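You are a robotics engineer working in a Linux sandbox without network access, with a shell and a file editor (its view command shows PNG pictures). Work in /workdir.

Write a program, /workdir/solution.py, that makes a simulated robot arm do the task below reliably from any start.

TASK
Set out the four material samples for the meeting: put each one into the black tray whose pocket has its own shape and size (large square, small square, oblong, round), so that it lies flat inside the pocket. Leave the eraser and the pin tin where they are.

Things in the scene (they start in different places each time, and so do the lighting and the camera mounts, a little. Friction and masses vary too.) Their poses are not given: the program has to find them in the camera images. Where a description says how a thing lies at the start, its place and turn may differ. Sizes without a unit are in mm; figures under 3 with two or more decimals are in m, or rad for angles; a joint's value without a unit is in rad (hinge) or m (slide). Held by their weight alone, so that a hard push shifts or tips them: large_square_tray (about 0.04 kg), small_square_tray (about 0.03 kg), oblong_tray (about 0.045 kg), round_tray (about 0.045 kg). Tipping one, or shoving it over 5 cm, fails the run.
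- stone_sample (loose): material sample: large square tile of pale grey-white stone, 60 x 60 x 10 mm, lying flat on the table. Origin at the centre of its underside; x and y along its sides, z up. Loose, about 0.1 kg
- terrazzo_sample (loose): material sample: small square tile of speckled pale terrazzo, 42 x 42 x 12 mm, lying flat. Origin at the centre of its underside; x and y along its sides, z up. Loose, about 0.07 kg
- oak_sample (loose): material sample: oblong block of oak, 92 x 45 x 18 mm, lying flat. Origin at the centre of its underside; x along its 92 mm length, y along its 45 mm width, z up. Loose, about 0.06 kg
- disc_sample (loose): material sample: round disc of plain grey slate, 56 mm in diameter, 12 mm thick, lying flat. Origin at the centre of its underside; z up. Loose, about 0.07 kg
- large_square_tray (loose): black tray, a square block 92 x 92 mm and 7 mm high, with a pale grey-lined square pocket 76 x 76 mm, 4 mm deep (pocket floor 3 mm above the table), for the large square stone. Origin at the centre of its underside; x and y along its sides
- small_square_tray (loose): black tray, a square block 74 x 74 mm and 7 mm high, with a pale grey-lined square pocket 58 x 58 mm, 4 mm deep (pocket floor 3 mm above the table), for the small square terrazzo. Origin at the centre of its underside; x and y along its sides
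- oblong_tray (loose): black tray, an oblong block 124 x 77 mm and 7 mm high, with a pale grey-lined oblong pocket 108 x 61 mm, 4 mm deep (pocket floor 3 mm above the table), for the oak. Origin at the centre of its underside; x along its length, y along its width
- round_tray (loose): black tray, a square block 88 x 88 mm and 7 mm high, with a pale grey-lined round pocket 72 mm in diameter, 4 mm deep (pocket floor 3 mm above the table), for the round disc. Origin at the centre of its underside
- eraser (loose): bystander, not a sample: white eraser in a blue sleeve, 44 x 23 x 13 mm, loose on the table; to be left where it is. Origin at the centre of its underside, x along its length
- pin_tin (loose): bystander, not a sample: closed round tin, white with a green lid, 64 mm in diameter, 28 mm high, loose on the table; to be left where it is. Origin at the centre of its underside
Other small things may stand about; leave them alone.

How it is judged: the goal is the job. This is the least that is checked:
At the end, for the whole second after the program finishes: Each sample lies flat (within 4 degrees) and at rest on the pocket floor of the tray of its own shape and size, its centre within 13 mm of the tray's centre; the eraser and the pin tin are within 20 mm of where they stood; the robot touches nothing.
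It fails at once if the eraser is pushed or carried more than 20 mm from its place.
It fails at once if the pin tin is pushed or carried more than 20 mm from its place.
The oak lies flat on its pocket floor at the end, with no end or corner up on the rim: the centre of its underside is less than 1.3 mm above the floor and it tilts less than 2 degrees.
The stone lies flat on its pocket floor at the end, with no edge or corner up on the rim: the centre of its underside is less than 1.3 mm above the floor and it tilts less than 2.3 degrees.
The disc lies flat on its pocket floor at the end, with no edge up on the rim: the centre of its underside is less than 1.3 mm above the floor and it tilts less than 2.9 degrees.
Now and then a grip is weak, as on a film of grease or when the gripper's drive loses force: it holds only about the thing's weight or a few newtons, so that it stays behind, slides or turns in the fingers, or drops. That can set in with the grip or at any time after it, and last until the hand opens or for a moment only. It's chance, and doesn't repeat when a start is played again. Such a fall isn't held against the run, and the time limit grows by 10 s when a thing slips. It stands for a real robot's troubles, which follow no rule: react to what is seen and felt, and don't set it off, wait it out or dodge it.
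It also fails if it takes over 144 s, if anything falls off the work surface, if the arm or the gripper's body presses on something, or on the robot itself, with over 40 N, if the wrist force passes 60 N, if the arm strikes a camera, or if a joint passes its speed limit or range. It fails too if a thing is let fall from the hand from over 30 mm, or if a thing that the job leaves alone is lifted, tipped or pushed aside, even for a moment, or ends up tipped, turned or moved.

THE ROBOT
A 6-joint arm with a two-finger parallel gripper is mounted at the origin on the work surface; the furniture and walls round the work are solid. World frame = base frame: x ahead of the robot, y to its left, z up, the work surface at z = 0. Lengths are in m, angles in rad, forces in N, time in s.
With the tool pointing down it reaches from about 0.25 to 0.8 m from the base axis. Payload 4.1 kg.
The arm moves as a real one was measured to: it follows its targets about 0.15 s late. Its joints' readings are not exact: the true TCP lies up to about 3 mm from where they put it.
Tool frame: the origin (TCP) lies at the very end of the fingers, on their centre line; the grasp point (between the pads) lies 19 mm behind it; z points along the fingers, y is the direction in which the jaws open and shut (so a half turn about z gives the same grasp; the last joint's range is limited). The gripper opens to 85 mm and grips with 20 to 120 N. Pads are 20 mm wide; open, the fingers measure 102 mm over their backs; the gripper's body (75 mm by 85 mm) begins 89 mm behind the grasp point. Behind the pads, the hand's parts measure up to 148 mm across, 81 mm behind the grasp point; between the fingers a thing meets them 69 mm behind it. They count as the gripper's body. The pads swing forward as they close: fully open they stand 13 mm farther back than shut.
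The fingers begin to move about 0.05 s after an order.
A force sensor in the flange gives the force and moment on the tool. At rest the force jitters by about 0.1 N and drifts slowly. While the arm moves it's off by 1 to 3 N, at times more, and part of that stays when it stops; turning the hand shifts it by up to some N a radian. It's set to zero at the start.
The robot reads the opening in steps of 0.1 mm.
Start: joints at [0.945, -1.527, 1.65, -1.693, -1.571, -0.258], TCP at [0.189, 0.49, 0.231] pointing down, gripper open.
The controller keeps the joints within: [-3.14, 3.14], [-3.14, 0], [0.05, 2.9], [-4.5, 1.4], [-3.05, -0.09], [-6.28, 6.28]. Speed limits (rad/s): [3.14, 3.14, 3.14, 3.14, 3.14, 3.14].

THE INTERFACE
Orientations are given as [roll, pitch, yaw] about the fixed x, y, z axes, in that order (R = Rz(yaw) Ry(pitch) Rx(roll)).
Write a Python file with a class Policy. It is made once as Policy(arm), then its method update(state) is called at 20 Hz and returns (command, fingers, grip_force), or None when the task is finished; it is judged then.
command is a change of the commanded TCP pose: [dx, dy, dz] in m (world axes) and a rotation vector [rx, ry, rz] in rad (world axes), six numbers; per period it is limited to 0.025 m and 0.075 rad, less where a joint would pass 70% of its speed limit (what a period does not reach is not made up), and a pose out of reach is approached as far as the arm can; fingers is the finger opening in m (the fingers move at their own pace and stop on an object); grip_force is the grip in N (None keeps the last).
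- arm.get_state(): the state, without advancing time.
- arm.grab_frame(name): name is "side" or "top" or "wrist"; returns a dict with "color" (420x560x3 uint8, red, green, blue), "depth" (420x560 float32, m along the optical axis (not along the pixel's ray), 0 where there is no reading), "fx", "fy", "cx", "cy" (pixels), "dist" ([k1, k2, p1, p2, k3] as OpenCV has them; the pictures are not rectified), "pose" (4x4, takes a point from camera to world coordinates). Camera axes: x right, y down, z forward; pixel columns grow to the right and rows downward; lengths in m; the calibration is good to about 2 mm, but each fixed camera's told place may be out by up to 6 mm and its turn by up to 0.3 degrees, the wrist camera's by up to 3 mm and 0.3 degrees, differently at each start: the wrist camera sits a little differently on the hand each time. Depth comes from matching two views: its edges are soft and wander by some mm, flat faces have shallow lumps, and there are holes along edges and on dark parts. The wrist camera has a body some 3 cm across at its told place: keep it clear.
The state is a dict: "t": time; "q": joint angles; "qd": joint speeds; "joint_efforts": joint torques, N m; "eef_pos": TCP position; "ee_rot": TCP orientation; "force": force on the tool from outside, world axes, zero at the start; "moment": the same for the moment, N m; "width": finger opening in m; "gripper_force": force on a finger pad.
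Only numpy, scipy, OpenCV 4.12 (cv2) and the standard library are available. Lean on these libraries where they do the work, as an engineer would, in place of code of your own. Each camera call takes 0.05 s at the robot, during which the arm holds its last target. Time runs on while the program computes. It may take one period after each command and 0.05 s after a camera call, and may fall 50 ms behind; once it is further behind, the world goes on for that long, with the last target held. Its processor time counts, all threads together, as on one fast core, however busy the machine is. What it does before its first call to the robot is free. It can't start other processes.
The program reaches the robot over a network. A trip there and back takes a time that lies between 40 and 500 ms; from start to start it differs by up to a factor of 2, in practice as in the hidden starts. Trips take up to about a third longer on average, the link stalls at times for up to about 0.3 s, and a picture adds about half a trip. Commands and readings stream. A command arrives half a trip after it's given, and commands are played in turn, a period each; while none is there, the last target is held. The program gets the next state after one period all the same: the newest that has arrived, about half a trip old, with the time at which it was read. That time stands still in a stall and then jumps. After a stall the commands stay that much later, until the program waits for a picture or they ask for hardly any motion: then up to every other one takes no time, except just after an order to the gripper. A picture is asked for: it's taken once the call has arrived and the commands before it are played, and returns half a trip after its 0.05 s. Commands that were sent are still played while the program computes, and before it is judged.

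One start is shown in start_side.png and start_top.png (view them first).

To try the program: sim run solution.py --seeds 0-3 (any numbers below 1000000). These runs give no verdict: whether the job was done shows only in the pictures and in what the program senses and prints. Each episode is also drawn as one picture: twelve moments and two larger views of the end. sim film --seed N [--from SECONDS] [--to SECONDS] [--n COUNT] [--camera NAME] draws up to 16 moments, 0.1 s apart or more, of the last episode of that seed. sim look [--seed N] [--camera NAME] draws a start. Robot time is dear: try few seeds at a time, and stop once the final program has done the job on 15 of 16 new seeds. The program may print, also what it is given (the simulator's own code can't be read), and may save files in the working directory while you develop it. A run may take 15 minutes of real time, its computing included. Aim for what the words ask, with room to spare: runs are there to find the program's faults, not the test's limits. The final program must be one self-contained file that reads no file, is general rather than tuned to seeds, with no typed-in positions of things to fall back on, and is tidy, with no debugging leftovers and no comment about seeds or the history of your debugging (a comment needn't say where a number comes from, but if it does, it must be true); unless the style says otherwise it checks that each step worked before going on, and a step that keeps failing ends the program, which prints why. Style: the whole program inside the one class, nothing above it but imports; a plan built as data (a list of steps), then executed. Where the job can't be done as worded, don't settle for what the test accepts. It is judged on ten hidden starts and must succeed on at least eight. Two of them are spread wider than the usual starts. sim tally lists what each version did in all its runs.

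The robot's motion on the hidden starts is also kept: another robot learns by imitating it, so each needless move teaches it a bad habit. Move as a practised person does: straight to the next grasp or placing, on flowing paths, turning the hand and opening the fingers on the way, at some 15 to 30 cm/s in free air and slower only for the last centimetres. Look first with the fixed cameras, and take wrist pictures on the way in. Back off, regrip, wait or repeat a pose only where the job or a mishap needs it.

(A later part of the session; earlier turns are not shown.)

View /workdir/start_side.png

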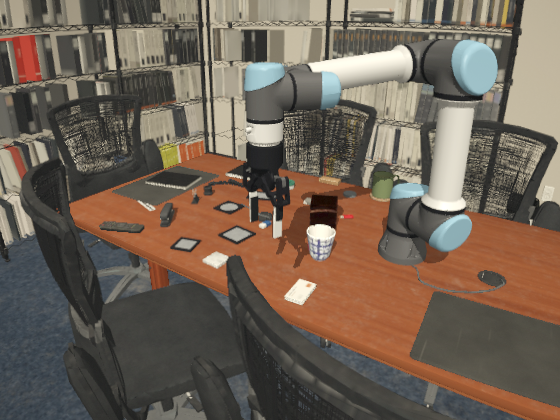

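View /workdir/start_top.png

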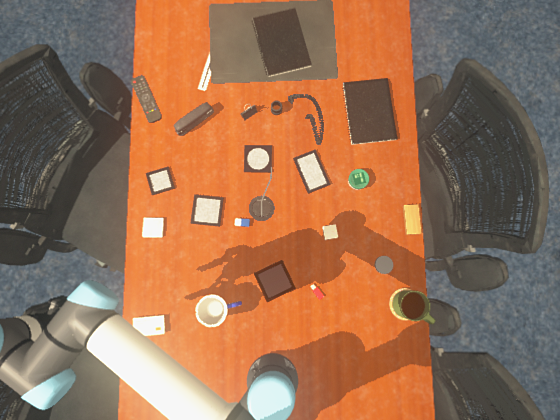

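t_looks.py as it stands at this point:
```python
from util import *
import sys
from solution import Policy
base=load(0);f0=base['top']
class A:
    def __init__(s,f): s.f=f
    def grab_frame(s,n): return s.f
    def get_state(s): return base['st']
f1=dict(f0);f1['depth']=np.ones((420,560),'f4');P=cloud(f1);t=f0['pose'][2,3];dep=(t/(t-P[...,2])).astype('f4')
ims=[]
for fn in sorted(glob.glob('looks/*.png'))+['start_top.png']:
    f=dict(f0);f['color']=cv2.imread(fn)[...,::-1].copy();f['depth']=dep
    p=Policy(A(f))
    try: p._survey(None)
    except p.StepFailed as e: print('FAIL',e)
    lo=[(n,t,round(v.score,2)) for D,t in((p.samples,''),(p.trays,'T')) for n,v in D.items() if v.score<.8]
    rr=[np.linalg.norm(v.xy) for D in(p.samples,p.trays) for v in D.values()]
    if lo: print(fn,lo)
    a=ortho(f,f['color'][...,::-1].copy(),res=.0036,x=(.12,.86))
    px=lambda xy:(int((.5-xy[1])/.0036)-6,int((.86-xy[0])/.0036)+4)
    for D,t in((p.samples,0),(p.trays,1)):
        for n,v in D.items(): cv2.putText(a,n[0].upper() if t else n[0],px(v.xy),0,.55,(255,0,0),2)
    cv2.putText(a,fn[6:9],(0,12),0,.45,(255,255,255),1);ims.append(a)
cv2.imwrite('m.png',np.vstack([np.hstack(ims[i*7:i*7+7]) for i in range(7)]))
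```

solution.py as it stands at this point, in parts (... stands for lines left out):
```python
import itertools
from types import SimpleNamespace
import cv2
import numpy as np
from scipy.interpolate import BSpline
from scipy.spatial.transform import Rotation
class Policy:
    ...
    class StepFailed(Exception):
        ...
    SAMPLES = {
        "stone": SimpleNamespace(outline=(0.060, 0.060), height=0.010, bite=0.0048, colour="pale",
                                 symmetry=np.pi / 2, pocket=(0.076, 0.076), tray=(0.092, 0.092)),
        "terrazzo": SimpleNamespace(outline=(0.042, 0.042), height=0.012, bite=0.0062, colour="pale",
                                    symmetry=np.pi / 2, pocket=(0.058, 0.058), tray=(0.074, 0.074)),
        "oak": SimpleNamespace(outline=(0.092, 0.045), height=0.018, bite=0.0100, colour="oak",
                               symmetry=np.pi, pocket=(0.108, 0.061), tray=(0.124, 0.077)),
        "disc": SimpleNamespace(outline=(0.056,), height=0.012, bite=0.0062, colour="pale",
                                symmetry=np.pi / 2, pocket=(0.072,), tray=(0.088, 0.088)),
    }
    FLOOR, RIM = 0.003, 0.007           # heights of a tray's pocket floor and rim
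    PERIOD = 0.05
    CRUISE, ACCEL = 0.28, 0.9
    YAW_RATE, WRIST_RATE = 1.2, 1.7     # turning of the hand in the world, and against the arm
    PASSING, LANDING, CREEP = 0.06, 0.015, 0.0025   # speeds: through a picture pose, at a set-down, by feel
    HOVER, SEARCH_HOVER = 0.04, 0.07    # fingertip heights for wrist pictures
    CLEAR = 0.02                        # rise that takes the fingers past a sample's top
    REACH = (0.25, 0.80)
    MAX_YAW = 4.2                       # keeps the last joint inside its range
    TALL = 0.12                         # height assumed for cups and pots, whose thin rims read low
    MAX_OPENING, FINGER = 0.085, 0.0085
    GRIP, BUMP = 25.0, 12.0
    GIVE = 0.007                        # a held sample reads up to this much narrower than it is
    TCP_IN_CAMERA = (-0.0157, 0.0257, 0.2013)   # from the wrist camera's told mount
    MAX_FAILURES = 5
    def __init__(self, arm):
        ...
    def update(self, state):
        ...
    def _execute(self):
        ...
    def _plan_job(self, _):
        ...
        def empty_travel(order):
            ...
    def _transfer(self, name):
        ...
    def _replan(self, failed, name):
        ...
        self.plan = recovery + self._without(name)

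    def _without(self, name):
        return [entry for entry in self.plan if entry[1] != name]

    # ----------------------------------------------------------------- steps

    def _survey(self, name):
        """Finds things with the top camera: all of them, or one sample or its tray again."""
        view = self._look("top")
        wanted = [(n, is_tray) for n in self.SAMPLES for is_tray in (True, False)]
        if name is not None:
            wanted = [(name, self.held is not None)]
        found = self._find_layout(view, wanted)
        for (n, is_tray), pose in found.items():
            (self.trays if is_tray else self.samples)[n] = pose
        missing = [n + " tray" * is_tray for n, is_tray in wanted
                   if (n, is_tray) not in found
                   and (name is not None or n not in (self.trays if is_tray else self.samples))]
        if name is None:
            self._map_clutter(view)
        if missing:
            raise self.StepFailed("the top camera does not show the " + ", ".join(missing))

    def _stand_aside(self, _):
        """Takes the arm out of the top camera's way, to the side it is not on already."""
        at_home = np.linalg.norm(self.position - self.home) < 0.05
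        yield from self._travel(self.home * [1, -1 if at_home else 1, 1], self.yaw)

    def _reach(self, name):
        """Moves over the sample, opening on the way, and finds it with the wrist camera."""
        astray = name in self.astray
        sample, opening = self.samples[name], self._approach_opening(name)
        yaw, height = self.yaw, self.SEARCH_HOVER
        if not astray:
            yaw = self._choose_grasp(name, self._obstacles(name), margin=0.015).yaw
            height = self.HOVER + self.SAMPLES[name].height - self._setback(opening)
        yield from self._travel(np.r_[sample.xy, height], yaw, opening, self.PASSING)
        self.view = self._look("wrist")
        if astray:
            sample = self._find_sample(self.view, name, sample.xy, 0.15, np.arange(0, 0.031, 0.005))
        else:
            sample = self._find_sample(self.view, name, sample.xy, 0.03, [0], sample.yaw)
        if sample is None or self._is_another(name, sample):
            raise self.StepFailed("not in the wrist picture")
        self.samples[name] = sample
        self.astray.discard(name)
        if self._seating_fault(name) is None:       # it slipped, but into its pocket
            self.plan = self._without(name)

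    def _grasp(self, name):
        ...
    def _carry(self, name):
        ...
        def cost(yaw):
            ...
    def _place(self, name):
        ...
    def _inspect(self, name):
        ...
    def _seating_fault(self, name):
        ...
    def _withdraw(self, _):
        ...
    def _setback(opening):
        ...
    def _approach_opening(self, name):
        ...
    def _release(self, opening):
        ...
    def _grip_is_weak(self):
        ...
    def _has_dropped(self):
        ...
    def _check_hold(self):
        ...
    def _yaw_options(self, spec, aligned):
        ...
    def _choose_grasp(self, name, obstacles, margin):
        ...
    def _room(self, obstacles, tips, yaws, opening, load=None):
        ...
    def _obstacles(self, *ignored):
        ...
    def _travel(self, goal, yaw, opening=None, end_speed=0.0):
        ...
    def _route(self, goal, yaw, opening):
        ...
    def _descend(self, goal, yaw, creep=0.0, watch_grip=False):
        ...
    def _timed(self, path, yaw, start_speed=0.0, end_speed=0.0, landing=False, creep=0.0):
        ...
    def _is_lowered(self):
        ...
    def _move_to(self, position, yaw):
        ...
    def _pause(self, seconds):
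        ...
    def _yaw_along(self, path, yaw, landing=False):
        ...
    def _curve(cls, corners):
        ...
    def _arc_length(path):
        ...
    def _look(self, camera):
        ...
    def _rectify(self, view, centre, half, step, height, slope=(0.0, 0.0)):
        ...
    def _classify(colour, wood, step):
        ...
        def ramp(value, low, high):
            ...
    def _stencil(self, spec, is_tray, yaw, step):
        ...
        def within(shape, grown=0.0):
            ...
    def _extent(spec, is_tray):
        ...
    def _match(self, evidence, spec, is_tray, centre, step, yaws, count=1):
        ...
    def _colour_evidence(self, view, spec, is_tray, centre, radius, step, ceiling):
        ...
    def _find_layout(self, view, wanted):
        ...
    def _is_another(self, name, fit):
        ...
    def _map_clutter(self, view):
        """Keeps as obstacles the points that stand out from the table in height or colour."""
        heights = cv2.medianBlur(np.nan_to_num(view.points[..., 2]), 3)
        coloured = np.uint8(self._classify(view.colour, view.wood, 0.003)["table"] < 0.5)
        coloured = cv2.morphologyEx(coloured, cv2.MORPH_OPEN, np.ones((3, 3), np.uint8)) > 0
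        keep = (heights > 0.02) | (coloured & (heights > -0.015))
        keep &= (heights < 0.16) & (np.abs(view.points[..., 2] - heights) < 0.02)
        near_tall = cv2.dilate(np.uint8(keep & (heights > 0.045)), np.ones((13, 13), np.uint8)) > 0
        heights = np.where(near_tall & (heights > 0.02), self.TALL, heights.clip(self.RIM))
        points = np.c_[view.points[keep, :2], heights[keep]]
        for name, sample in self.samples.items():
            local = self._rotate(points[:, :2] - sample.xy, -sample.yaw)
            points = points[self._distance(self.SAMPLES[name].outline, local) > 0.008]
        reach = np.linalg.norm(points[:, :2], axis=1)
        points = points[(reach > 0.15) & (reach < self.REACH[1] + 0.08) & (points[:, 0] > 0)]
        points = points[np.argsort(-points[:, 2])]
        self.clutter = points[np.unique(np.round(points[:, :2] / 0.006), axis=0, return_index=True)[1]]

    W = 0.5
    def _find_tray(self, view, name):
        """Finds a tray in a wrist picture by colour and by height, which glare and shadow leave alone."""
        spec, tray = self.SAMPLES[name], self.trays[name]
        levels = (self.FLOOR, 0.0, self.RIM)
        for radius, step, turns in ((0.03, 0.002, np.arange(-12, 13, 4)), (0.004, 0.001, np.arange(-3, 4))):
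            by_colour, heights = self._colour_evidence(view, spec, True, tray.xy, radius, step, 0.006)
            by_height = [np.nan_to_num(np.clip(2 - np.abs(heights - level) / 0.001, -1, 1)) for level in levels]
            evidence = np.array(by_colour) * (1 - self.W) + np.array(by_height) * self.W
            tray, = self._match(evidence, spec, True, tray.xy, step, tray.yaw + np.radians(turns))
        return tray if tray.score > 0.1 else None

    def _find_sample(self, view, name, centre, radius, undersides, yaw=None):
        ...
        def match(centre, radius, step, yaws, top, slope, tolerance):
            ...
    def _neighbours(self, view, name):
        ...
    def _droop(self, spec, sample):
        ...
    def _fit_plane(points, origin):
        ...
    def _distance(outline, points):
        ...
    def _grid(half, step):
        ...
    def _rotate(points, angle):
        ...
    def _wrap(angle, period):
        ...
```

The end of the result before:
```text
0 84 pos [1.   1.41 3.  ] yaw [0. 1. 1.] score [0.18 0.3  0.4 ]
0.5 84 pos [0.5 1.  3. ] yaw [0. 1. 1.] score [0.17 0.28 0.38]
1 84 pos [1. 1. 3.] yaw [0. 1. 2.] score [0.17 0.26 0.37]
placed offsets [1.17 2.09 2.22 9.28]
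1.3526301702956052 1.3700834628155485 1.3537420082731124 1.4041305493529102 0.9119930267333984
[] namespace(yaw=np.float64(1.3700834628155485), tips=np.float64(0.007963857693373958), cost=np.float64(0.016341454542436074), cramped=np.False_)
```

```bash
cd /workdir; python3 - <<'E'
s=open('solution.py').read()
def rep(a,b):
    global s
    assert s.count(a)==1,(a,s.count(a)); s=s.replace(a,b)
def between(a,b,new):
    global s
    i=s.index(a);j=s.index(b,i);s=s[:i]+new+s[j:]
rep("    W = 0.5\n","")
rep("np.array(by_colour) * (1 - self.W) + np.array(by_height) * self.W","[(a + b) / 2 for a, b in zip(by_colour, by_height)]")
rep("tray.score > 0.1 else None","tray.score > 0.07 else None      # the held sample hides most of it")
rep('+ 1.5\n','+ 2.0\n')
between("    def _survey(","    def _reach(",'''    def _survey(self, name):
        """Finds things with the top camera: all that are not known yet, or one sample or its tray again."""
        view = self._look("top")
        poses = {False: self.samples, True: self.trays}
        if name is None:
            wanted = [(n, is_tray) for n in self.SAMPLES for is_tray in poses if n not in poses[is_tray]]
        else:
            wanted = [(name, self.held is not None)]
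        found = self._find_layout(view, wanted)
        for (n, is_tray), pose in found.items():
            poses[is_tray][n] = pose
        if name is None:
            self._map_clutter(view)
        missing = [f"{n} tray" if is_tray else n for n, is_tray in wanted if (n, is_tray) not in found]
        if missing:
            raise self.StepFailed("the top camera does not show the " + ", ".join(missing))

    def _stand_aside(self, _):
        """Uncovers the top camera's view: back to the start pose, or from there to the other side."""
        at_home = np.linalg.norm(self.position - self.home) < 0.05
        goal = self.home * [1.5, -0.6, 1] if at_home else self.home
        yield from self._travel(goal, self.yaw)

''')
rep("points = np.c_[view.points[keep, :2], heights[keep]]","points = np.vstack([self.clutter, np.c_[view.points[keep, :2], heights[keep]]])")
open('solution.py','w').write(s)
E
cat solution.py; awk 'length>120' solution.py; python3 -m pyflakes solution.py 2>&1 | head -3
```

```bash
cd /workdir; cat > inj2.py <<'E'

_Q=Policy
class Policy(_Q):
    first=True; t1=True
    def _find_layout(s,v,w):
        f=super()._find_layout(v,w)
        if s.first: s.first=False; f.pop(('disc',False)); print('INJECT hidden disc')
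        return f
    def _find_tray(s,v,n):
        if s.t1: s.t1=False; print('INJECT no tray'); return None
        return super()._find_tray(v,n)
E
cat solution.py devtail.py inj2.py > devi.py; sim run devi.py --seeds 20-20 | grep -vE '^ +[0-9.]+ [a-z]+ sc|tray sc'; python3 t_looks.py | grep -c FAIL
```

```text
import itertools
from types import SimpleNamespace

import cv2
import numpy as np
from scipy.interpolate import BSpline
from scipy.spatial.transform import Rotation


class Policy:
    """Puts four material samples into their trays.

    The top camera gives the layout, from which a list of steps is built. Wrist
    pictures on the way in give each grasp and placing, and one more checks the
    seating. Steps are generators that yield one command a period; a step that
    fails raises StepFailed and recovery steps are put into the plan.
    The hand always points down, so its pose is a position and a yaw.
    """

    class StepFailed(Exception):
        """A step's check failed; the message says how."""

    # Outlines are (length, width), or (diameter,) when round. `symmetry` is the
    # turn that maps a sample onto itself, `bite` how far the pads reach down its sides.
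    SAMPLES = {
        "stone": SimpleNamespace(outline=(0.060, 0.060), height=0.010, bite=0.0048, colour="pale",
                                 symmetry=np.pi / 2, pocket=(0.076, 0.076), tray=(0.092, 0.092)),
        "terrazzo": SimpleNamespace(outline=(0.042, 0.042), height=0.012, bite=0.0062, colour="pale",
                                    symmetry=np.pi / 2, pocket=(0.058, 0.058), tray=(0.074, 0.074)),
        "oak": SimpleNamespace(outline=(0.092, 0.045), height=0.018, bite=0.0100, colour="oak",
                               symmetry=np.pi, pocket=(0.108, 0.061), tray=(0.124, 0.077)),
        "disc": SimpleNamespace(outline=(0.056,), height=0.012, bite=0.0062, colour="pale",
                                symmetry=np.pi / 2, pocket=(0.072,), tray=(0.088, 0.088)),
    }
    FLOOR, RIM = 0.003, 0.007           # heights of a tray's pocket floor and rim

    PERIOD = 0.05
    CRUISE, ACCEL = 0.28, 0.9
    YAW_RATE, WRIST_RATE = 1.2, 1.7     # turning of the hand in the world, and against the arm
    PASSING, LANDING, CREEP = 0.06, 0.015, 0.0025   # speeds: through a picture pose, at a set-down, by feel
    HOVER, SEARCH_HOVER = 0.04, 0.07    # fingertip heights for wrist pictures
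    CLEAR = 0.02                        # rise that takes the fingers past a sample's top
    REACH = (0.25, 0.80)
    MAX_YAW = 4.2                       # keeps the last joint inside its range
    TALL = 0.12                         # height assumed for cups and pots, whose thin rims read low

    MAX_OPENING, FINGER = 0.085, 0.0085
    GRIP, BUMP = 25.0, 12.0
    GIVE = 0.007                        # a held sample reads up to this much narrower than it is
    TCP_IN_CAMERA = (-0.0157, 0.0257, 0.2013)   # from the wrist camera's told mount
    MAX_FAILURES = 5

    def __init__(self, arm):
        self.arm = arm
        self.rays = {}                  # camera -> viewing ray of each pixel
        self.samples, self.trays = {}, {}   # name -> pose as last seen
        self.clutter = np.empty((0, 3))     # points on everything but the samples
        self.astray = set()             # samples whose place is known only roughly
        self.held = None                # name of the sample in the hand
        self.hang = 0.0                 # how far its underside is below the TCP
        self.landed_at = 0.0            # TCP height of the last grasp or set-down
        self.view = None                # wrist picture of the sample about to be grasped
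        self.opening = self.MAX_OPENING
        self.plan = [(self._survey, None), (self._plan_job, None)]
        self.state = self.position = self.yaw = self.home = self.commands = None

    def update(self, state):
        self.state = state
        if self.commands is None:
            self.position, self.yaw = np.array(state["eef_pos"]), state["ee_rot"][2]
            self.home = self.position.copy()
            self.commands = self._execute()
        if self.held and state["gripper_force"] > 0.5:      # where to look if it falls
            self.samples[self.held].xy = np.array(state["eef_pos"][:2])
        command = next(self.commands, None)
        return None if command is None else (command, self.opening, self.GRIP)

    # ------------------------------------------------------------------ plan

    def _execute(self):
        failures = dict.fromkeys([None, *self.SAMPLES], 0)
        while self.plan:
            step, name = self.plan.pop(0)
            try:
                yield from step(name) or ()
            except self.StepFailed as reason:
                failures[name] += 1
                print(f"{self.state['t']:.1f} s, {name or 'layout'}: {reason}")
                if failures[name] >= self.MAX_FAILURES:
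                    print(f"Giving up after {failures[name]} failures: {reason}")
                    yield from self._withdraw(None)
                    return
                self._replan(step, name)
        print("All four samples are seated in their trays.")

    def _plan_job(self, _):
        """Orders the samples for the least empty travel."""
        def empty_travel(order):
            starts = [self.position[:2]] + [self.trays[n].xy for n in order]
            return sum(np.linalg.norm(self.samples[n].xy - p) for n, p in zip(order, starts))

        for name in min(itertools.permutations(self.SAMPLES), key=empty_travel):
            self.plan += self._transfer(name)
        self.plan.append((self._withdraw, None))

    def _transfer(self, name):
        return [(step, name) for step in (self._reach, self._grasp, self._carry, self._place, self._inspect)]

    def _replan(self, failed, name):
        look_again = [(self._stand_aside, name), (self._survey, name)]
        if name is None:
            self.plan = look_again + self.plan
            return
        if self.held:
            recovery = look_again + [(self._carry, name), (self._place, name), (self._inspect, name)]
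        elif failed == self._survey or (failed == self._reach and name in self.astray):
            recovery = look_again + self._transfer(name)
        else:
            self.astray.add(name)
            recovery = self._transfer(name)
        self.plan = recovery + self._without(name)

    def _without(self, name):
        return [entry for entry in self.plan if entry[1] != name]

    # ----------------------------------------------------------------- steps

    def _survey(self, name):
        """Finds things with the top camera: all that are not known yet, or one sample or its tray again."""
        view = self._look("top")
        poses = {False: self.samples, True: self.trays}
        if name is None:
            wanted = [(n, is_tray) for n in self.SAMPLES for is_tray in poses if n not in poses[is_tray]]
        else:
            wanted = [(name, self.held is not None)]
        found = self._find_layout(view, wanted)
        for (n, is_tray), pose in found.items():
            poses[is_tray][n] = pose
        if name is None:
            self._map_clutter(view)
        missing = [f"{n} tray" if is_tray else n for n, is_tray in wanted if (n, is_tray) not in found]
        if missing:
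            raise self.StepFailed("the top camera does not show the " + ", ".join(missing))

    def _stand_aside(self, _):
        """Uncovers the top camera's view: back to the start pose, or from there to the other side."""
        at_home = np.linalg.norm(self.position - self.home) < 0.05
        goal = self.home * [1.5, -0.6, 1] if at_home else self.home
        yield from self._travel(goal, self.yaw)

    def _reach(self, name):
        """Moves over the sample, opening on the way, and finds it with the wrist camera."""
        astray = name in self.astray
        sample, opening = self.samples[name], self._approach_opening(name)
        yaw, height = self.yaw, self.SEARCH_HOVER
        if not astray:
            yaw = self._choose_grasp(name, self._obstacles(name), margin=0.015).yaw
            height = self.HOVER + self.SAMPLES[name].height - self._setback(opening)
        yield from self._travel(np.r_[sample.xy, height], yaw, opening, self.PASSING)
        self.view = self._look("wrist")
        if astray:
            sample = self._find_sample(self.view, name, sample.xy, 0.15, np.arange(0, 0.031, 0.005))
        else:
            sample = self._find_sample(self.view, name, sample.xy, 0.03, [0], sample.yaw)
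        if sample is None or self._is_another(name, sample):
            raise self.StepFailed("not in the wrist picture")
        self.samples[name] = sample
        self.astray.discard(name)
        if self._seating_fault(name) is None:       # it slipped, but into its pocket
            self.plan = self._without(name)

    def _grasp(self, name):
        spec, sample = self.SAMPLES[name], self.samples[name]
        tall = self.clutter[self.clutter[:, 2] >= self.TALL]
        grasp = self._choose_grasp(name, np.vstack([tall, self._neighbours(self.view, name)]), margin=0.004)
        across = spec.outline[-1]
        goal = np.r_[sample.xy, self.view.table + grasp.tips - self._setback(across)]
        if np.linalg.norm(sample.xy - self.position[:2]) > 0.03 or abs(grasp.yaw - self.yaw) > 0.3:
            yield from self._travel(goal + [0, 0, self.HOVER], grasp.yaw, end_speed=self.PASSING)
        if (yield from self._descend(goal, grasp.yaw, creep=0.015 if grasp.cramped else 0.0)):
            raise self.StepFailed("the fingers touched something on the way down")

        self.opening = across - 2 * self.GIVE
        deadline = self.state["t"] + 2.0
        while self._grip_is_weak() and self.state["width"] > across - self.GIVE and self.state["t"] < deadline:
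            yield np.zeros(6)
        yield np.zeros(6)
        if self._grip_is_weak() or not -self.GIVE < self.state["width"] - across < 0.002:
            reason = f"bad grip ({self.state['width'] * 1000:.1f} mm, {self.state['gripper_force']:.0f} N)"
            yield from self._release(self._approach_opening(name))
            raise self.StepFailed(reason)
        self.held = name
        self.hang = grasp.tips - (sample.top - spec.height) - self._setback(across)

    def _carry(self, name):
        """Brings the sample over its tray, turned to fit the pocket."""
        spec, tray = self.SAMPLES[name], self.trays[name]
        obstacles = self._obstacles(name)
        tips = self.FLOOR + spec.height

        def cost(yaw):
            room = self._room(obstacles, [np.r_[tray.xy, tips]], [yaw], spec.outline[-1] + 0.012)
            return abs(yaw - self.yaw) + 200 * max(0.0, 0.015 - room)

        yaw = min(self._yaw_options(spec, tray.yaw), key=cost)
        yield from self._travel(np.r_[tray.xy, self.HOVER + self.hang], yaw, end_speed=self.PASSING)

    def _place(self, name):
        """Sees sample and pocket in one wrist picture, lowers the one into the other and lets go."""
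        spec = self.SAMPLES[name]
        view = self._look("wrist")
        self._check_hold()
        tray = self._find_tray(view, name)
        if tray is None:
            raise self.StepFailed("its tray is not in the wrist picture")
        self.trays[name] = tray
        underside = view.hand[2] - self.hang - view.table
        sample = self._find_sample(view, name, view.hand[:2], 0.025, [underside, underside - 0.006], self.yaw)
        if sample is None:
            print(f"{name}: felt but not seen in the hand, so lowering it with room to spare")
            centre, lowest = view.hand[:2], underside - 0.012
        else:
            centre, lowest = sample.xy, sample.top - spec.height - self._droop(spec, sample)

        # The pads have squared a cornered sample to the hand.
        turn = self._wrap(tray.yaw - view.hand_yaw, spec.symmetry) if len(spec.outline) == 2 else 0.0
        seated = view.hand[2] - (lowest - self.FLOOR) + 0.0005
        tips_over_rim = view.table + self.RIM + 0.0012 - self._setback(spec.outline[-1])
        goal = np.r_[tray.xy - self._rotate(centre - view.hand[:2], turn), max(seated, tips_over_rim)]
        trouble = yield from self._descend(goal, view.hand_yaw + turn, watch_grip=True)
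        if trouble:
            print(f"{name}: {trouble} while lowering, letting go early")
        if trouble == "weak grip":      # should it fall, the fingers must not land on it
            yield from self._descend(goal + [0, 0, spec.bite + 0.005], view.hand_yaw + turn)
        yield from self._pause(0.15)
        self.samples[name] = SimpleNamespace(xy=tray.xy, yaw=tray.yaw, top=self.FLOOR + spec.height)
        yield from self._release(spec.outline[-1] + 0.012)

    def _inspect(self, name):
        """Checks, before the hand leaves, that the sample lies flat on the pocket floor."""
        spec, tray = self.SAMPLES[name], self.trays[name]
        sample = self._find_sample(self._look("wrist"), name, tray.xy, 0.025, [self.FLOOR], tray.yaw)
        if sample is None:
            raise self.StepFailed("not seen in its pocket")
        self.samples[name] = sample
        fault = self._seating_fault(name)
        if fault:
            raise self.StepFailed(fault)

    def _seating_fault(self, name):
        """What is wrong with how a sample was last seen to lie, or None if it is flat in its pocket."""
        sample = self.samples[name]
        raised = sample.top - self.SAMPLES[name].height - self.FLOOR
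        tilt = np.degrees(np.arctan(np.linalg.norm(sample.slope)))
        off_centre = np.linalg.norm(sample.xy - self.trays[name].xy)
        if abs(raised) < 0.001 and tilt < 1.5 and off_centre < 0.02:
            return None
        return f"not seated ({raised * 1000:.1f} mm up, tilted {tilt:.1f} deg, {off_centre * 1000:.0f} mm off centre)"

    def _withdraw(self, _):
        for position, yaw in self._timed(self._curve([self.position, self.position + [0, 0, 0.06]]), self.yaw):
            yield self._move_to(position, yaw)

    # ------------------------------------------------------------------ hand

    @staticmethod
    def _setback(opening):
        """How far the fingertips stand behind the TCP: they swing on a link as they open."""
        link, pivot = 0.057, 0.006
        return np.sqrt(link ** 2 - pivot ** 2) - np.sqrt(link ** 2 - (opening / 2 - pivot) ** 2)

    def _approach_opening(self, name):
        return min(self.SAMPLES[name].outline[-1] + 0.022, self.MAX_OPENING)

    def _release(self, opening):
        self.held, self.opening = None, opening
        yield from self._pause(0.2)

    def _grip_is_weak(self):
        return self.state["gripper_force"] < self.GRIP / 2

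    def _has_dropped(self):
        return self.held is not None and self.state["width"] < self.SAMPLES[self.held].outline[-1] - self.GIVE

    def _check_hold(self):
        if self._has_dropped():
            self.held, self.opening = None, self._approach_opening(self.held)
            raise self.StepFailed("slipped out of the fingers")

    def _yaw_options(self, spec, aligned):
        """Hand yaws that suit a sample's shape, given one that does."""
        if len(spec.outline) == 1:
            yaws = self.yaw + np.pi / 12 * np.arange(-6, 7)
        else:
            yaws = self.yaw + self._wrap(aligned - self.yaw, spec.symmetry) + spec.symmetry * np.arange(-1, 2)
< truncated lines 296-464 >
...   return np.r_[0, np.cumsum(np.linalg.norm(np.diff(path, axis=0), axis=1))]

    # ---------------------------------------------------------------- vision

    def _look(self, camera):
        """Takes a picture and levels it on the table, so that its heights are above the table."""
        frame = self.arm.grab_frame(camera)
        self.state = self.arm.get_state()
        matrix = np.array([[frame["fx"], 0, frame["cx"]], [0, frame["fy"], frame["cy"]], [0, 0, 1]])
        depth, pose = frame["depth"], np.array(frame["pose"])
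        if camera not in self.rays:
            pixels = np.float32(np.dstack(np.indices(depth.shape)[::-1]))
            rays = cv2.undistortPoints(pixels.reshape(-1, 1, 2), matrix, frame["dist"]).reshape(pixels.shape)
            self.rays[camera] = np.dstack([rays, np.ones_like(depth)])
        local = self.rays[camera] * np.where(depth > 0, depth, np.nan)[..., None]

        points = cv2.transform(local[::4, ::4], pose[:3]).reshape(-1, 3)
        colours = np.float32(frame["color"][::4, ::4]).reshape(-1, 3)
        bare = (np.abs(points[:, 2]) < 0.02) & (colours[:, 0] > 1.4 * colours[:, 1])
        if bare.sum() < 100:
            raise self.StepFailed(f"the {camera} camera does not show the table")
        pivot, hand, hand_yaw = points[bare, :2].mean(axis=0), None, None
        if camera == "wrist":           # the picture may catch the arm still moving
            hand = pose[:3, :3] @ self.TCP_IN_CAMERA + pose[:3, 3]
            hand_yaw = self.yaw + self._wrap(np.arctan2(pose[0, 0], -pose[1, 0]) - self.yaw, 2 * np.pi)
            pivot = hand[:2]
        table, slope = self._fit_plane(points[bare], pivot)
        level = Rotation.from_rotvec([-slope[1], slope[0], 0]).as_matrix()
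        pose[:3, 3] = level @ (pose[:3, 3] - np.r_[pivot, table]) + np.r_[pivot, 0]
        pose[:3, :3] = level @ pose[:3, :3]
        # By the joints the table is at zero; the camera's figure is the less certain of the two.
        return SimpleNamespace(colour=frame["color"], points=cv2.transform(local, pose[:3]), pose=pose,
                               matrix=matrix, dist=frame["dist"], table=0.3 * table, hand=hand, hand_yaw=hand_yaw,
                               wood=np.median(colours[bare], axis=0))

    def _rectify(self, view, centre, half, step, height, slope=(0.0, 0.0)):
        """Colours seen on a square patch of a plane, and how far above the plane the seen surface is."""
        grid = self._grid(half, step)
        plane = np.dstack([grid + centre, height + grid @ slope]).astype(np.float32)
        local = cv2.transform(plane, np.linalg.inv(view.pose)[:3])
        ray = local[..., :2] / local[..., 2:]
        r2 = np.minimum(ray[..., :1] ** 2 + ray[..., 1:] ** 2, 2.0)
        ray = ray * (1 + view.dist[0] * r2 + view.dist[1] * r2 ** 2)
        pixels = cv2.transform(np.float32(ray), view.matrix[:2])
        colour = cv2.remap(view.colour, pixels, None, cv2.INTER_LINEAR)
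        seen = cv2.remap(view.points, pixels, None, cv2.INTER_NEAREST, borderValue=(np.inf,) * 3)
        return colour, seen[..., 2] - plane[..., 2], seen

    @staticmethod
    def _classify(colour, wood, step):
        """Soft maps of pale, dark, oak and table-coloured pixels, from ratios that shadows leave alone."""
        def ramp(value, low, high):
            return np.clip((value - low) / (high - low), 0, 1)

        red, green, blue = cv2.split(np.float32(colour) + 1)
        wood_green, wood_blue = float(wood[1] / wood[0]), float(wood[2] / wood[0])
        grey = ramp(blue / red, wood_blue + 0.2, wood_blue + 0.35)
        yellow = ramp((green - blue) / red, 0.14, 0.22) * (1 - ramp(blue / red, 0.58, 0.7))
        oak = yellow * ramp(green / red, wood_green + 0.09, wood_green + 0.17)
        neutral = grey * (1 - oak) * (1 - ramp(np.maximum(green, blue) / red, 1.3, 1.5))
        window = 2 * round(0.014 / step) + 1
        brightest = np.maximum(cv2.dilate(blue, np.ones((window, window), np.uint8)), 90)
        bright = ramp(blue / brightest, 0.5, 0.7)
        return {"pale": neutral * bright, "dark": neutral * (1 - bright), "oak": oak,
                "table": (1 - grey) * (1 - oak)}

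    def _stencil(self, spec, is_tray, yaw, step):
        """A thing's face, its surroundings and (for a tray) its rim, as channels of equal weight."""
        outline = spec.tray if is_tray else spec.outline
        grid = self._rotate(self._grid(self._extent(spec, is_tray), step), -yaw)

        def within(shape, grown=0.0):
            return np.clip(0.5 + (grown - self._distance(shape, grid)) / step, 0, 1)

        body = within(outline)
        regions = [body, within(outline, 0.008) - within(outline, min(step, 0.002))]
        if is_tray:
            regions[0] = within(spec.pocket)
            regions.append(body - regions[0])
        return np.float32(np.dstack([region / region.sum() for region in regions]) / len(regions))

    @staticmethod
    def _extent(spec, is_tray):
        return np.linalg.norm(spec.tray if is_tray else spec.outline) / 2 + 0.01

    def _match(self, evidence, spec, is_tray, centre, step, yaws, count=1):
        """The best separate fits of a stencil to evidence maps (+1 agrees, -1 disagrees, 0 unknown)."""
        if not is_tray and len(spec.outline) == 1:
            yaws = yaws[:1]
        evidence = np.float32(np.dstack(evidence))
        scores = np.array([cv2.matchTemplate(evidence, self._stencil(spec, is_tray, yaw, step), cv2.TM_CCORR)
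                           for yaw in yaws])
        best, fits = scores.max(axis=0), []
        for _ in range(count):
            _, score, _, (column, row) = cv2.minMaxLoc(best)
            xy = centre + step * (np.array([column, row]) - (len(best) - 1) / 2)
            fits.append(SimpleNamespace(xy=xy, yaw=yaws[scores[:, row, column].argmax()], score=score))
            cv2.circle(best, (column, row), round(0.04 / step), -1, cv2.FILLED)
        return fits

    def _colour_evidence(self, view, spec, is_tray, centre, radius, step, ceiling):
        """Evidence maps for a tray or sample from colour, blank where something higher hides the place."""
        height = (self.FLOOR + self.RIM) / 2 if is_tray else spec.height
        colour, above, seen = self._rectify(view, centre, radius + self._extent(spec, is_tray), step, height)
        classes = self._classify(colour, view.wood, step)
        visible = cv2.dilate(np.uint8(above > ceiling), np.ones((5, 5), np.uint8)) == 0
        layers = ("pale", "table", "dark") if is_tray else (spec.colour, "table")
        return [(2 * classes[layer] - 1) * visible for layer in layers], np.where(visible, seen[..., 2], np.nan)

    def _find_layout(self, view, wanted):
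        """Searches the whole reach for the wanted things; each spot goes to the shape that fits it best."""
        centre, radius = np.array([np.mean(self.REACH), 0.0]), 0.46
        candidates = []
        for name, is_tray in wanted:
            spec = self.SAMPLES[name]
            yaws = np.arange(0, spec.symmetry, np.radians(15))
            evidence, _ = self._colour_evidence(view, spec, is_tray, centre, radius, 0.005, 0.04)
            for rough in self._match(evidence, spec, is_tray, centre, 0.005, yaws, count=3):
                if self.REACH[0] < np.linalg.norm(rough.xy) < self.REACH[1]:
                    evidence, _ = self._colour_evidence(view, spec, is_tray, rough.xy, 0.008, 0.002, 0.04)
                    fit, = self._match(evidence, spec, is_tray, rough.xy, 0.002,
                                       rough.yaw + np.radians(np.arange(-10, 11, 2.5)))
                    fit.top = self.RIM if is_tray else spec.height
                    if is_tray or not self._is_another(name, fit):
                        candidates.append(((name, is_tray), fit))
        found = {}
        for key, fit in sorted(candidates, key=lambda candidate: -candidate[1].score):
            taken = any(np.linalg.norm(fit.xy - other.xy) < 0.04 for other in found.values())
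            if fit.score > 0.55 and key not in found and not taken:
                found[key] = fit
        return found

    def _is_another(self, name, fit):
        """Whether a fit has landed on one of the other samples."""
        return any(np.linalg.norm(fit.xy - other.xy) < 0.02 and abs(fit.top - other.top) < 0.007
                   for n, other in self.samples.items() if n != name)

    def _map_clutter(self, view):
        """Keeps as obstacles the points that stand out from the table in height or colour."""
        heights = cv2.medianBlur(np.nan_to_num(view.points[..., 2]), 3)
        coloured = np.uint8(self._classify(view.colour, view.wood, 0.003)["table"] < 0.5)
        coloured = cv2.morphologyEx(coloured, cv2.MORPH_OPEN, np.ones((3, 3), np.uint8)) > 0
        keep = (heights > 0.02) | (coloured & (heights > -0.015))
        keep &= (heights < 0.16) & (np.abs(view.points[..., 2] - heights) < 0.02)
        near_tall = cv2.dilate(np.uint8(keep & (heights > 0.045)), np.ones((13, 13), np.uint8)) > 0
        heights = np.where(near_tall & (heights > 0.02), self.TALL, heights.clip(self.RIM))
        points = np.vstack([self.clutter, np.c_[view.points[keep, :2], heights[keep]]])
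        for name, sample in self.samples.items():
            local = self._rotate(points[:, :2] - sample.xy, -sample.yaw)
            points = points[self._distance(self.SAMPLES[name].outline, local) > 0.008]
        reach = np.linalg.norm(points[:, :2], axis=1)
        points = points[(reach > 0.15) & (reach < self.REACH[1] + 0.08) & (points[:, 0] > 0)]
        points = points[np.argsort(-points[:, 2])]
        self.clutter = points[np.unique(np.round(points[:, :2] / 0.006), axis=0, return_index=True)[1]]

    def _find_tray(self, view, name):
        """Finds a tray in a wrist picture by colour and by height, which glare and shadow leave alone."""
        spec, tray = self.SAMPLES[name], self.trays[name]
        levels = (self.FLOOR, 0.0, self.RIM)
        for radius, step, turns in ((0.03, 0.002, np.arange(-12, 13, 4)), (0.004, 0.001, np.arange(-3, 4))):
            by_colour, heights = self._colour_evidence(view, spec, True, tray.xy, radius, step, 0.006)
            by_height = [np.nan_to_num(np.clip(2 - np.abs(heights - level) / 0.001, -1, 1)) for level in levels]
            evidence = [(a + b) / 2 for a, b in zip(by_colour, by_height)]
            tray, = self._match(evidence, spec, True, tray.xy, step, tray.yaw + np.radians(turns))
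        return tray if tray.score > 0.07 else None      # the held sample hides most of it

    def _find_sample(self, view, name, centre, radius, undersides, yaw=None):
        """Finds a sample's top face in a wrist picture, trying several heights for its underside."""
        spec = self.SAMPLES[name]

        def match(centre, radius, step, yaws, top, slope, tolerance):
            colour, above, seen = self._rectify(view, centre, radius + self._extent(spec, False), step, top, slope)
            red, green, blue = cv2.split(np.float32(colour))
            if spec.colour == "oak":
                plausible = (blue < 0.75 * red) & (green < 1.1 * red)
            else:
                plausible = (blue > 0.5 * red) & (np.maximum(green, blue) < 1.4 * red)
            face = np.where(np.abs(above) < tolerance, 2 * plausible - 1, 0) - (above <= -tolerance)
            fit, = self._match([face, -face], spec, False, centre, step, yaws)
            local = self._rotate(self._grid(radius + self._extent(spec, False), step) + centre - fit.xy, -fit.yaw)
            fit.points = seen[(self._distance(spec.outline, local) < -0.005) & (np.abs(above) < 2 * tolerance)]
            return fit

        turns = np.arange(0, spec.symmetry, np.radians(10)) if yaw is None else yaw + np.radians([0, -5, 5, -10, 10])
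        step = 0.003 if yaw is None else 0.002
        fit = max((match(centre, radius, step, turns, underside + spec.height, (0.0, 0.0), 0.0045)
                   for underside in undersides), key=lambda fit: fit.score)
        for radius, step, turns in ((0.012, 0.002, [0, -4, 4, -8, 8]), (0.004, 0.001, [0, -1, 1, -2, 2, -3, 3])):
            if len(fit.points) < 30:
                return None
            top, slope = self._fit_plane(fit.points, fit.xy)
            fit = match(fit.xy, radius, step, fit.yaw + np.radians(turns), top, slope, 0.0025)
        if fit.score < (0.7 if yaw is None else 0.5):
            return None
        fit.top, fit.slope = self._fit_plane(fit.points, fit.xy)
        return fit

    def _neighbours(self, view, name):
        """Points of a wrist picture on whatever lies round a sample, below the hand."""
        sample = self.samples[name]
        heights = np.nan_to_num(view.points[..., 2])
        solid = cv2.erode(heights, np.ones((5, 5), np.uint8)) > 0.003
        by_the_hand = cv2.dilate(heights, np.ones((15, 15), np.uint8)) > view.hand[2] - 0.005
        points = view.points[::3, ::3][(solid & ~by_the_hand)[::3, ::3]]
        gaps = self._distance(self.SAMPLES[name].outline, self._rotate(points[:, :2] - sample.xy, -sample.yaw))
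        return points[(gaps > 0.004) & (gaps < 0.07)]

    # -------------------------------------------------------------- geometry

    def _droop(self, spec, sample):
        """How far a tilted sample's lowest edge lies below its centre."""
        slope = self._rotate(sample.slope, -sample.yaw)
        if len(spec.outline) == 1:
            return np.linalg.norm(slope) * spec.outline[0] / 2
        return np.abs(slope) @ spec.outline / 2

    @staticmethod
    def _fit_plane(points, origin):
        """Height at the origin and slope of a plane through the points, outliers left out."""
        terms, heights = np.c_[np.ones(len(points)), points[:, :2] - origin], points[:, 2]
        errors = np.abs(heights - np.median(heights))
        for _ in range(3):
            keep = errors <= 3 * np.median(errors)
            plane = np.linalg.lstsq(terms[keep], heights[keep], rcond=None)[0]
            errors = np.abs(heights - terms @ plane)
        return plane[0], plane[1:]

    @staticmethod
    def _distance(outline, points):
        """Signed distance of points from an outline centred on the origin (square round its corners)."""
        if len(outline) == 1:
            return np.hypot(points[..., 0], points[..., 1]) - outline[0] / 2
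        return np.maximum(np.abs(points[..., 0]) - outline[0] / 2, np.abs(points[..., 1]) - outline[1] / 2)

    @staticmethod
    def _grid(half, step):
        axis = step * np.arange(-round(half / step), round(half / step) + 1)
        return np.dstack(np.meshgrid(axis, axis))

    @staticmethod
    def _rotate(points, angle):
        cos, sin = np.cos(angle), np.sin(angle)
        return points @ np.array([[cos, sin], [-sin, cos]])

    @staticmethod
    def _wrap(angle, period):
        return (angle + period / 2) % period - period / 2
solution.py:241:9: local variable 'spec' is assigned to but never used
```

```text
seed 20: ran (36.96 s, 0.95 s of it while the program computed)
  peaks (forces smoothed over 0.04 s; joint_speed as a share of its limit): {'wrist_N': 14.86, 'joint_speed': 0.49}
  printed:
    INJECT hidden disc
    0.2 s, layout: the top camera does not show the disc
    INJECT no tray
    10.1 s, oak: its tray is not in the wrist picture
    All four samples are seated in their trays.
    key 317577 cpu [0.52, 0.06, 0.07, 0.12, 0.1, 0.05, 0.06, 0.09, 0.07] drift [ -0.2   0.  -44.7]
    maxFz 30
seed 20 drawn, picture: /workdir/pics/film_39_20.png
1 run
0
```

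```bash
cd /workdir; sed -i 's/^        spec, tray = self.SAMPLES\[name\], self.trays\[name\]\n        sample = self._find_sample(self._look/X/' solution.py; python3 - <<'E'
s=open('solution.py').read()
a='''        spec, tray = self.SAMPLES[name], self.trays[name]
        sample = self._find_sample(self._look('''
assert s.count(a)==1
s=s.replace(a,'''        tray = self.trays[name]
        sample = self._find_sample(self._look(''')
s=s.replace('''    MAX_OPENING, FINGER = 0.085, 0.0085
    GRIP, BUMP = 25.0, 12.0
''','''    MAX_OPENING, FINGER = 0.085, 0.0085     # widest opening, thickness of a finger
    GRIP, BUMP = 25.0, 12.0             # grip force, and the upward force that counts as a touch
''')
s=s.replace('''    def _replan(self, failed, name):
''','''    def _replan(self, failed, name):
        """Recovers by a wider wrist search first, and by the top camera if that fails too."""
''')
s=s.replace('''    def _grasp(self, name):
''','''    def _grasp(self, name):
        """Comes down on the sample, closes, and checks the grip's width and force."""
''')
open('solution.py','w').write(s)
E
python3 -m pyflakes solution.py; sed -n 296,470p solution.py; sim run solution.py --seeds 200-207
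```

```text
        else:
            yaws = self.yaw + self._wrap(aligned - self.yaw, spec.symmetry) + spec.symmetry * np.arange(-1, 2)
        return yaws[np.abs(yaws) < self.MAX_YAW]

    def _choose_grasp(self, name, obstacles, margin):
        """The grasp with room for the fingers that needs the least turning; shallower only if need be."""
        spec, sample = self.SAMPLES[name], self.samples[name]
        obstacles = obstacles[np.linalg.norm(obstacles[:, :2] - sample.xy, axis=1) < 0.12]
        options = []
        for yaw, bite in itertools.product(self._yaw_options(spec, sample.yaw), (spec.bite, spec.bite / 2)):
            tips = sample.top - bite
            room = self._room(obstacles, [np.r_[sample.xy, tips]], [yaw], self._approach_opening(name))
            cost = abs(yaw - self.yaw) + 2 * (bite < spec.bite) + 1000 * max(0.0, margin - room)
            options.append(SimpleNamespace(yaw=yaw, tips=tips, cost=cost, cramped=room < -0.002))
        return min(options, key=lambda option: option.cost)

    def _room(self, obstacles, tips, yaws, opening, load=None):
        """Least sideways gap between obstacle points and the hand, over several fingertip poses."""
        parts = [((0.020, opening + 2 * self.FINGER), 0.0),      # (outline, underside above the tips)
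                 ((0.040, opening + 0.050), 0.035),
                 ((0.075, 0.148), 0.075)]
        if load is not None:
            parts.append((load.outline, load.bite - load.height))
        room = np.inf
        for tip, yaw in zip(tips, yaws):
            points = obstacles[obstacles[:, 2] > tip[2] - 0.01]
            local = self._rotate(points[:, :2] - tip[:2], -yaw)
            for outline, underside in parts:
                gaps = self._distance(outline, local[points[:, 2] > tip[2] + underside])
                room = gaps.min(initial=room)
        return room

    def _obstacles(self, *ignored):
        """Clutter points and points on the samples, but for the ignored ones."""
        points = [self.clutter]
        grid = self._grid(0.05, 0.005).reshape(-1, 2)
        for name, sample in self.samples.items():
            if name not in ignored:
                inside = grid[self._distance(self.SAMPLES[name].outline, grid) < 0]
                xy = sample.xy + self._rotate(inside, sample.yaw)
                points.append(np.c_[xy, np.full(len(xy), sample.top)])
        return np.vstack(points)

    # ---------------------------------------------------------------- motion

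    def _travel(self, goal, yaw, opening=None, end_speed=0.0):
        """Moves through free air, turning and opening on the way; brakes if the sample is lost."""
        if np.linalg.norm(goal[:2]) > self.REACH[1]:
            raise self.StepFailed("out of reach")
        width = self.SAMPLES[self.held].outline[-1] if self.held else max(self.opening, opening or 0.0)
        path = self._route(goal, yaw, width)
        command = np.zeros(6)
        for position, heading in self._timed(path, yaw, end_speed=end_speed):
            if self._has_dropped():
                for share in (0.75, 0.5, 0.25):
                    yield self._move_to(self.position + share * command[:3], self.yaw + share * command[5])
            self._check_hold()
            if opening is not None and not self._is_lowered():
                self.opening = opening
            command = self._move_to(position, heading)
            yield command

    def _route(self, goal, yaw, opening):
        """The shortest arc to the goal that clears everything on the table, or else the roomiest."""
        start, span = self.position, goal[:2] - self.position[:2]
        length = np.linalg.norm(span)
        sideways = self._rotate(span, np.pi / 2) / max(length, 1e-6)
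        lowest_top = np.clip(goal[2], self.HOVER, self.SEARCH_HOVER) + min(0.025, 0.1 * length)
        if self._is_lowered():
            lowest_top = max(lowest_top, start[2] + self.HOVER)
        paths = []
        for rise, bow in itertools.product((0, 0.025, 0.06, 0.1), (0, 0.05, -0.05, 0.1, -0.1, 0.16, -0.16)):
            top = lowest_top + rise
            corners = [start]
            if self._is_lowered():
                corners += [start + [0, 0, 0.005], np.r_[start[:2], top]]
            for share in (0.3, 0.7):
                height = max(top, start[2] + share * (goal[2] - start[2]))
                corners.append(np.r_[start[:2] + share * span + bow * sideways, height])
            path = self._curve(corners + [np.r_[goal[:2], max(top, goal[2])], goal])
            radii = np.linalg.norm(path[:, :2], axis=1)
            if abs(bow) <= length / 2 and radii.min() > min(self.REACH[0], radii[0], radii[-1]) - 0.001:
                paths.append(path)

        between_fingers = [n for n, sample in self.samples.items() if np.linalg.norm(sample.xy - start[:2]) < 0.02]
        obstacles = self._obstacles(self.held, *between_fingers)
        obstacles = obstacles[obstacles[:, 2] > 0.015]
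        best, best_room = None, -np.inf
        for path in sorted(paths, key=lambda path: self._arc_length(path)[-1]):
            aloft = np.flatnonzero(path[:, 2] > self.landed_at + self.CLEAR)[::3]
            tips = path[aloft] + [0, 0, self._setback(opening) - 0.012]
            room = self._room(obstacles, tips, self._yaw_along(path, yaw)[aloft], opening, self.SAMPLES.get(self.held))
            if room > best_room + 0.005:
                best, best_room = path, room
            if best_room > 0.02:
                break
        if best is None:
            raise self.StepFailed("no way round the robot's base")
        return best

    def _descend(self, goal, yaw, creep=0.0, watch_grip=False):
        """Lines up while still high, then comes straight down. Returns what cut it short, if anything.

        The last `creep` metres are covered slowly enough to stop at a touch despite the lag.
        """
        drop = np.array([0, 0, self.position[2] - goal[2]])
        path = self._curve([self.position, goal + 0.75 * drop, goal + 0.4 * drop, goal])
        self.landed_at, free_force = goal[2], self.state["force"][2]
        for position, heading in self._timed(path, yaw, start_speed=self.PASSING, landing=True, creep=creep):
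            if self.state["force"][2] - free_force > self.BUMP:
                self.landed_at = self.state["eef_pos"][2]
                yield self._move_to(np.r_[self.position[:2], self.landed_at + 0.001], self.yaw)
                return "contact"
            if watch_grip and self._grip_is_weak():
                return "weak grip"
            yield self._move_to(position, heading)
        return None

    def _timed(self, path, yaw, start_speed=0.0, end_speed=0.0, landing=False, creep=0.0):
        """A (position, yaw) for each period of a run along the path within the speed limits."""
        s = self._arc_length(path)
        if s[-1] < 0.001:
            return []
        yaws = self._yaw_along(path, yaw, landing)
        bend = np.linalg.norm(np.gradient(np.gradient(path, s, axis=0), s, axis=0), axis=1)
        limit = np.minimum(self.CRUISE, np.sqrt(1.5 * self.ACCEL / (bend + 1e-6)))
        limit = np.minimum(limit, self.YAW_RATE / (np.abs(np.gradient(yaws, s)) + 1e-6))
        wrist = np.unwrap(np.arctan2(path[:, 1], path[:, 0])) - yaws
        limit = np.minimum(limit, self.WRIST_RATE / (np.abs(np.gradient(wrist, s)) + 1e-6))
        if landing:
            limit = np.minimum(limit, (self.CREEP if creep else self.LANDING) + 6.0 * (s[-1] - s - creep).clip(0))
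        else:
            limit[-1] = min(limit[-1], end_speed)
        limit[0] = min(limit[0], start_speed)
        speed = np.sqrt(np.min(limit ** 2 + 2 * self.ACCEL * np.abs(s[:, None] - s), axis=1))
        times = np.r_[0, np.cumsum(2 * np.diff(s) / (speed[1:] + speed[:-1]))]
        ticks = np.linspace(0, times[-1], int(np.ceil(times[-1] / self.PERIOD)) + 1)[1:]
        poses = np.column_stack([np.interp(ticks, times, axis) for axis in np.c_[path, yaws].T])
        return [(pose[:3], pose[3]) for pose in poses]

    def _is_lowered(self):
        return self.position[2] < self.landed_at + self.CLEAR

    def _move_to(self, position, yaw):
        command = np.r_[position - self.position, 0, 0, yaw - self.yaw]
        self.position, self.yaw = position, yaw
        return command

    def _pause(self, seconds):
        for _ in range(round(seconds / self.PERIOD)):
            yield np.zeros(6)

    def _yaw_along(self, path, yaw, landing=False):
        """Spreads a turn over a path, leaving out the stretch where the fingers are among things."""
        s = self._arc_length(path)
        begin = min(self.CLEAR, s[-1] / 2) if self._is_lowered() and not landing else 0.0
        share = np.clip((s - begin) / ((0.6 if landing else 1.0) * s[-1] - begin), 0, 1)
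        return self.yaw + (yaw - self.yaw) * share ** 2 * (3 - 2 * share)

    @classmethod
    def _curve(cls, corners):
        """Evenly spaced points on a spline that rounds off a polygon's corners."""
        degree = min(2, len(corners) - 1)
        knots = np.r_[[0] * degree, np.linspace(0, 1, len(corners) - degree + 1), [1] * degree]
        dense = BSpline(knots, np.array(corners), degree)(np.linspace(0, 1, 400))
        s = cls._arc_length(dense)
        return np.column_stack([np.interp(np.linspace(0, s[-1], 120), s, axis) for axis in dense.T])

    @staticmethod
    def _arc_length(path):
        return np.r_[0, np.cumsum(np.linalg.norm(np.diff(path, axis=0), axis=1))]

    # ---------------------------------------------------------------- vision

    def _look(self, camera):
seed 200: ran (27.71 s, 0.71 s of it while the program computed)
  peaks (forces smoothed over 0.04 s; joint_speed as a share of its limit): {'wrist_N': 17.03, 'joint_speed': 0.36}
  printed:
    All four samples are seated in their trays.
seed 201: ran (36.19 s, 0.91 s of it while the program computed)
  peaks (forces smoothed over 0.04 s; joint_speed as a share of its limit): {'wrist_N': 10.78, 'joint_speed': 0.36}
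  printed:
    6.1 s, stone: slipped out of the fingers
    All four samples are seated in their trays.
seed 202: ran (31.21 s, 0.72 s of it while the program computed)
  peaks (forces smoothed over 0.04 s; joint_speed as a share of its limit): {'wrist_N': 15.13, 'joint_speed': 0.44}
  printed:
    All four samples are seated in their trays.
seed 203: ran (37.7 s, 0.93 s of it while the program computed)
  peaks (forces smoothed over 0.04 s; joint_speed as a share of its limit): {'wrist_N': 14.59, 'joint_speed': 0.45}
  printed:
    5.5 s, terrazzo: slipped out of the fingers
    8.8 s, terrazzo: slipped out of the fingers
    All four samples are seated in their trays.
seed 204: ran (29.39 s, 0.72 s of it while the program computed)
  peaks (forces smoothed over 0.04 s; joint_speed as a share of its limit): {'wrist_N': 14.53, 'joint_speed': 0.52}
  printed:
    All four samples are seated in their trays.
seed 205: ran (38.97 s, 1.13 s of it while the program computed)
  peaks (forces smoothed over 0.04 s; joint_speed as a share of its limit): {'wrist_N': 12.7, 'joint_speed': 0.44}
  printed:
    12.9 s, oak: slipped out of the fingers
    29.2 s, terrazzo: slipped out of the fingers
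    All four samples are seated in their trays.
seed 206: ran (29.22 s, 0.74 s of it while the program computed)
  peaks (forces smoothed over 0.04 s; joint_speed as a share of its limit): {'wrist_N': 11.5, 'joint_speed': 0.5}
  printed:
    All four samples are seated in their trays.
seed 207: ran (33.46 s, 0.8 s of it while the program computed)
  peaks (forces smoothed over 0.04 s; joint_speed as a share of its limit): {'wrist_N': 12.15, 'joint_speed': 0.45}
  printed:
    5.1 s, disc: slipped out of the fingers
    All four samples are seated in their trays.
seed 200 drawn, picture: /workdir/pics/film_47_200.png
seed 201 drawn, picture: /workdir/pics/film_47_201.png
seed 202 drawn, picture: /workdir/pics/film_47_202.png
seed 203 drawn, picture: /workdir/pics/film_47_203.png
seed 204 drawn, picture: /workdir/pics/film_47_204.png
seed 205 drawn, picture: /workdir/pics/film_47_205.png
seed 206 drawn, picture: /workdir/pics/film_47_206.png
seed 207 drawn, picture: /workdir/pics/film_47_207.png
8 run
```

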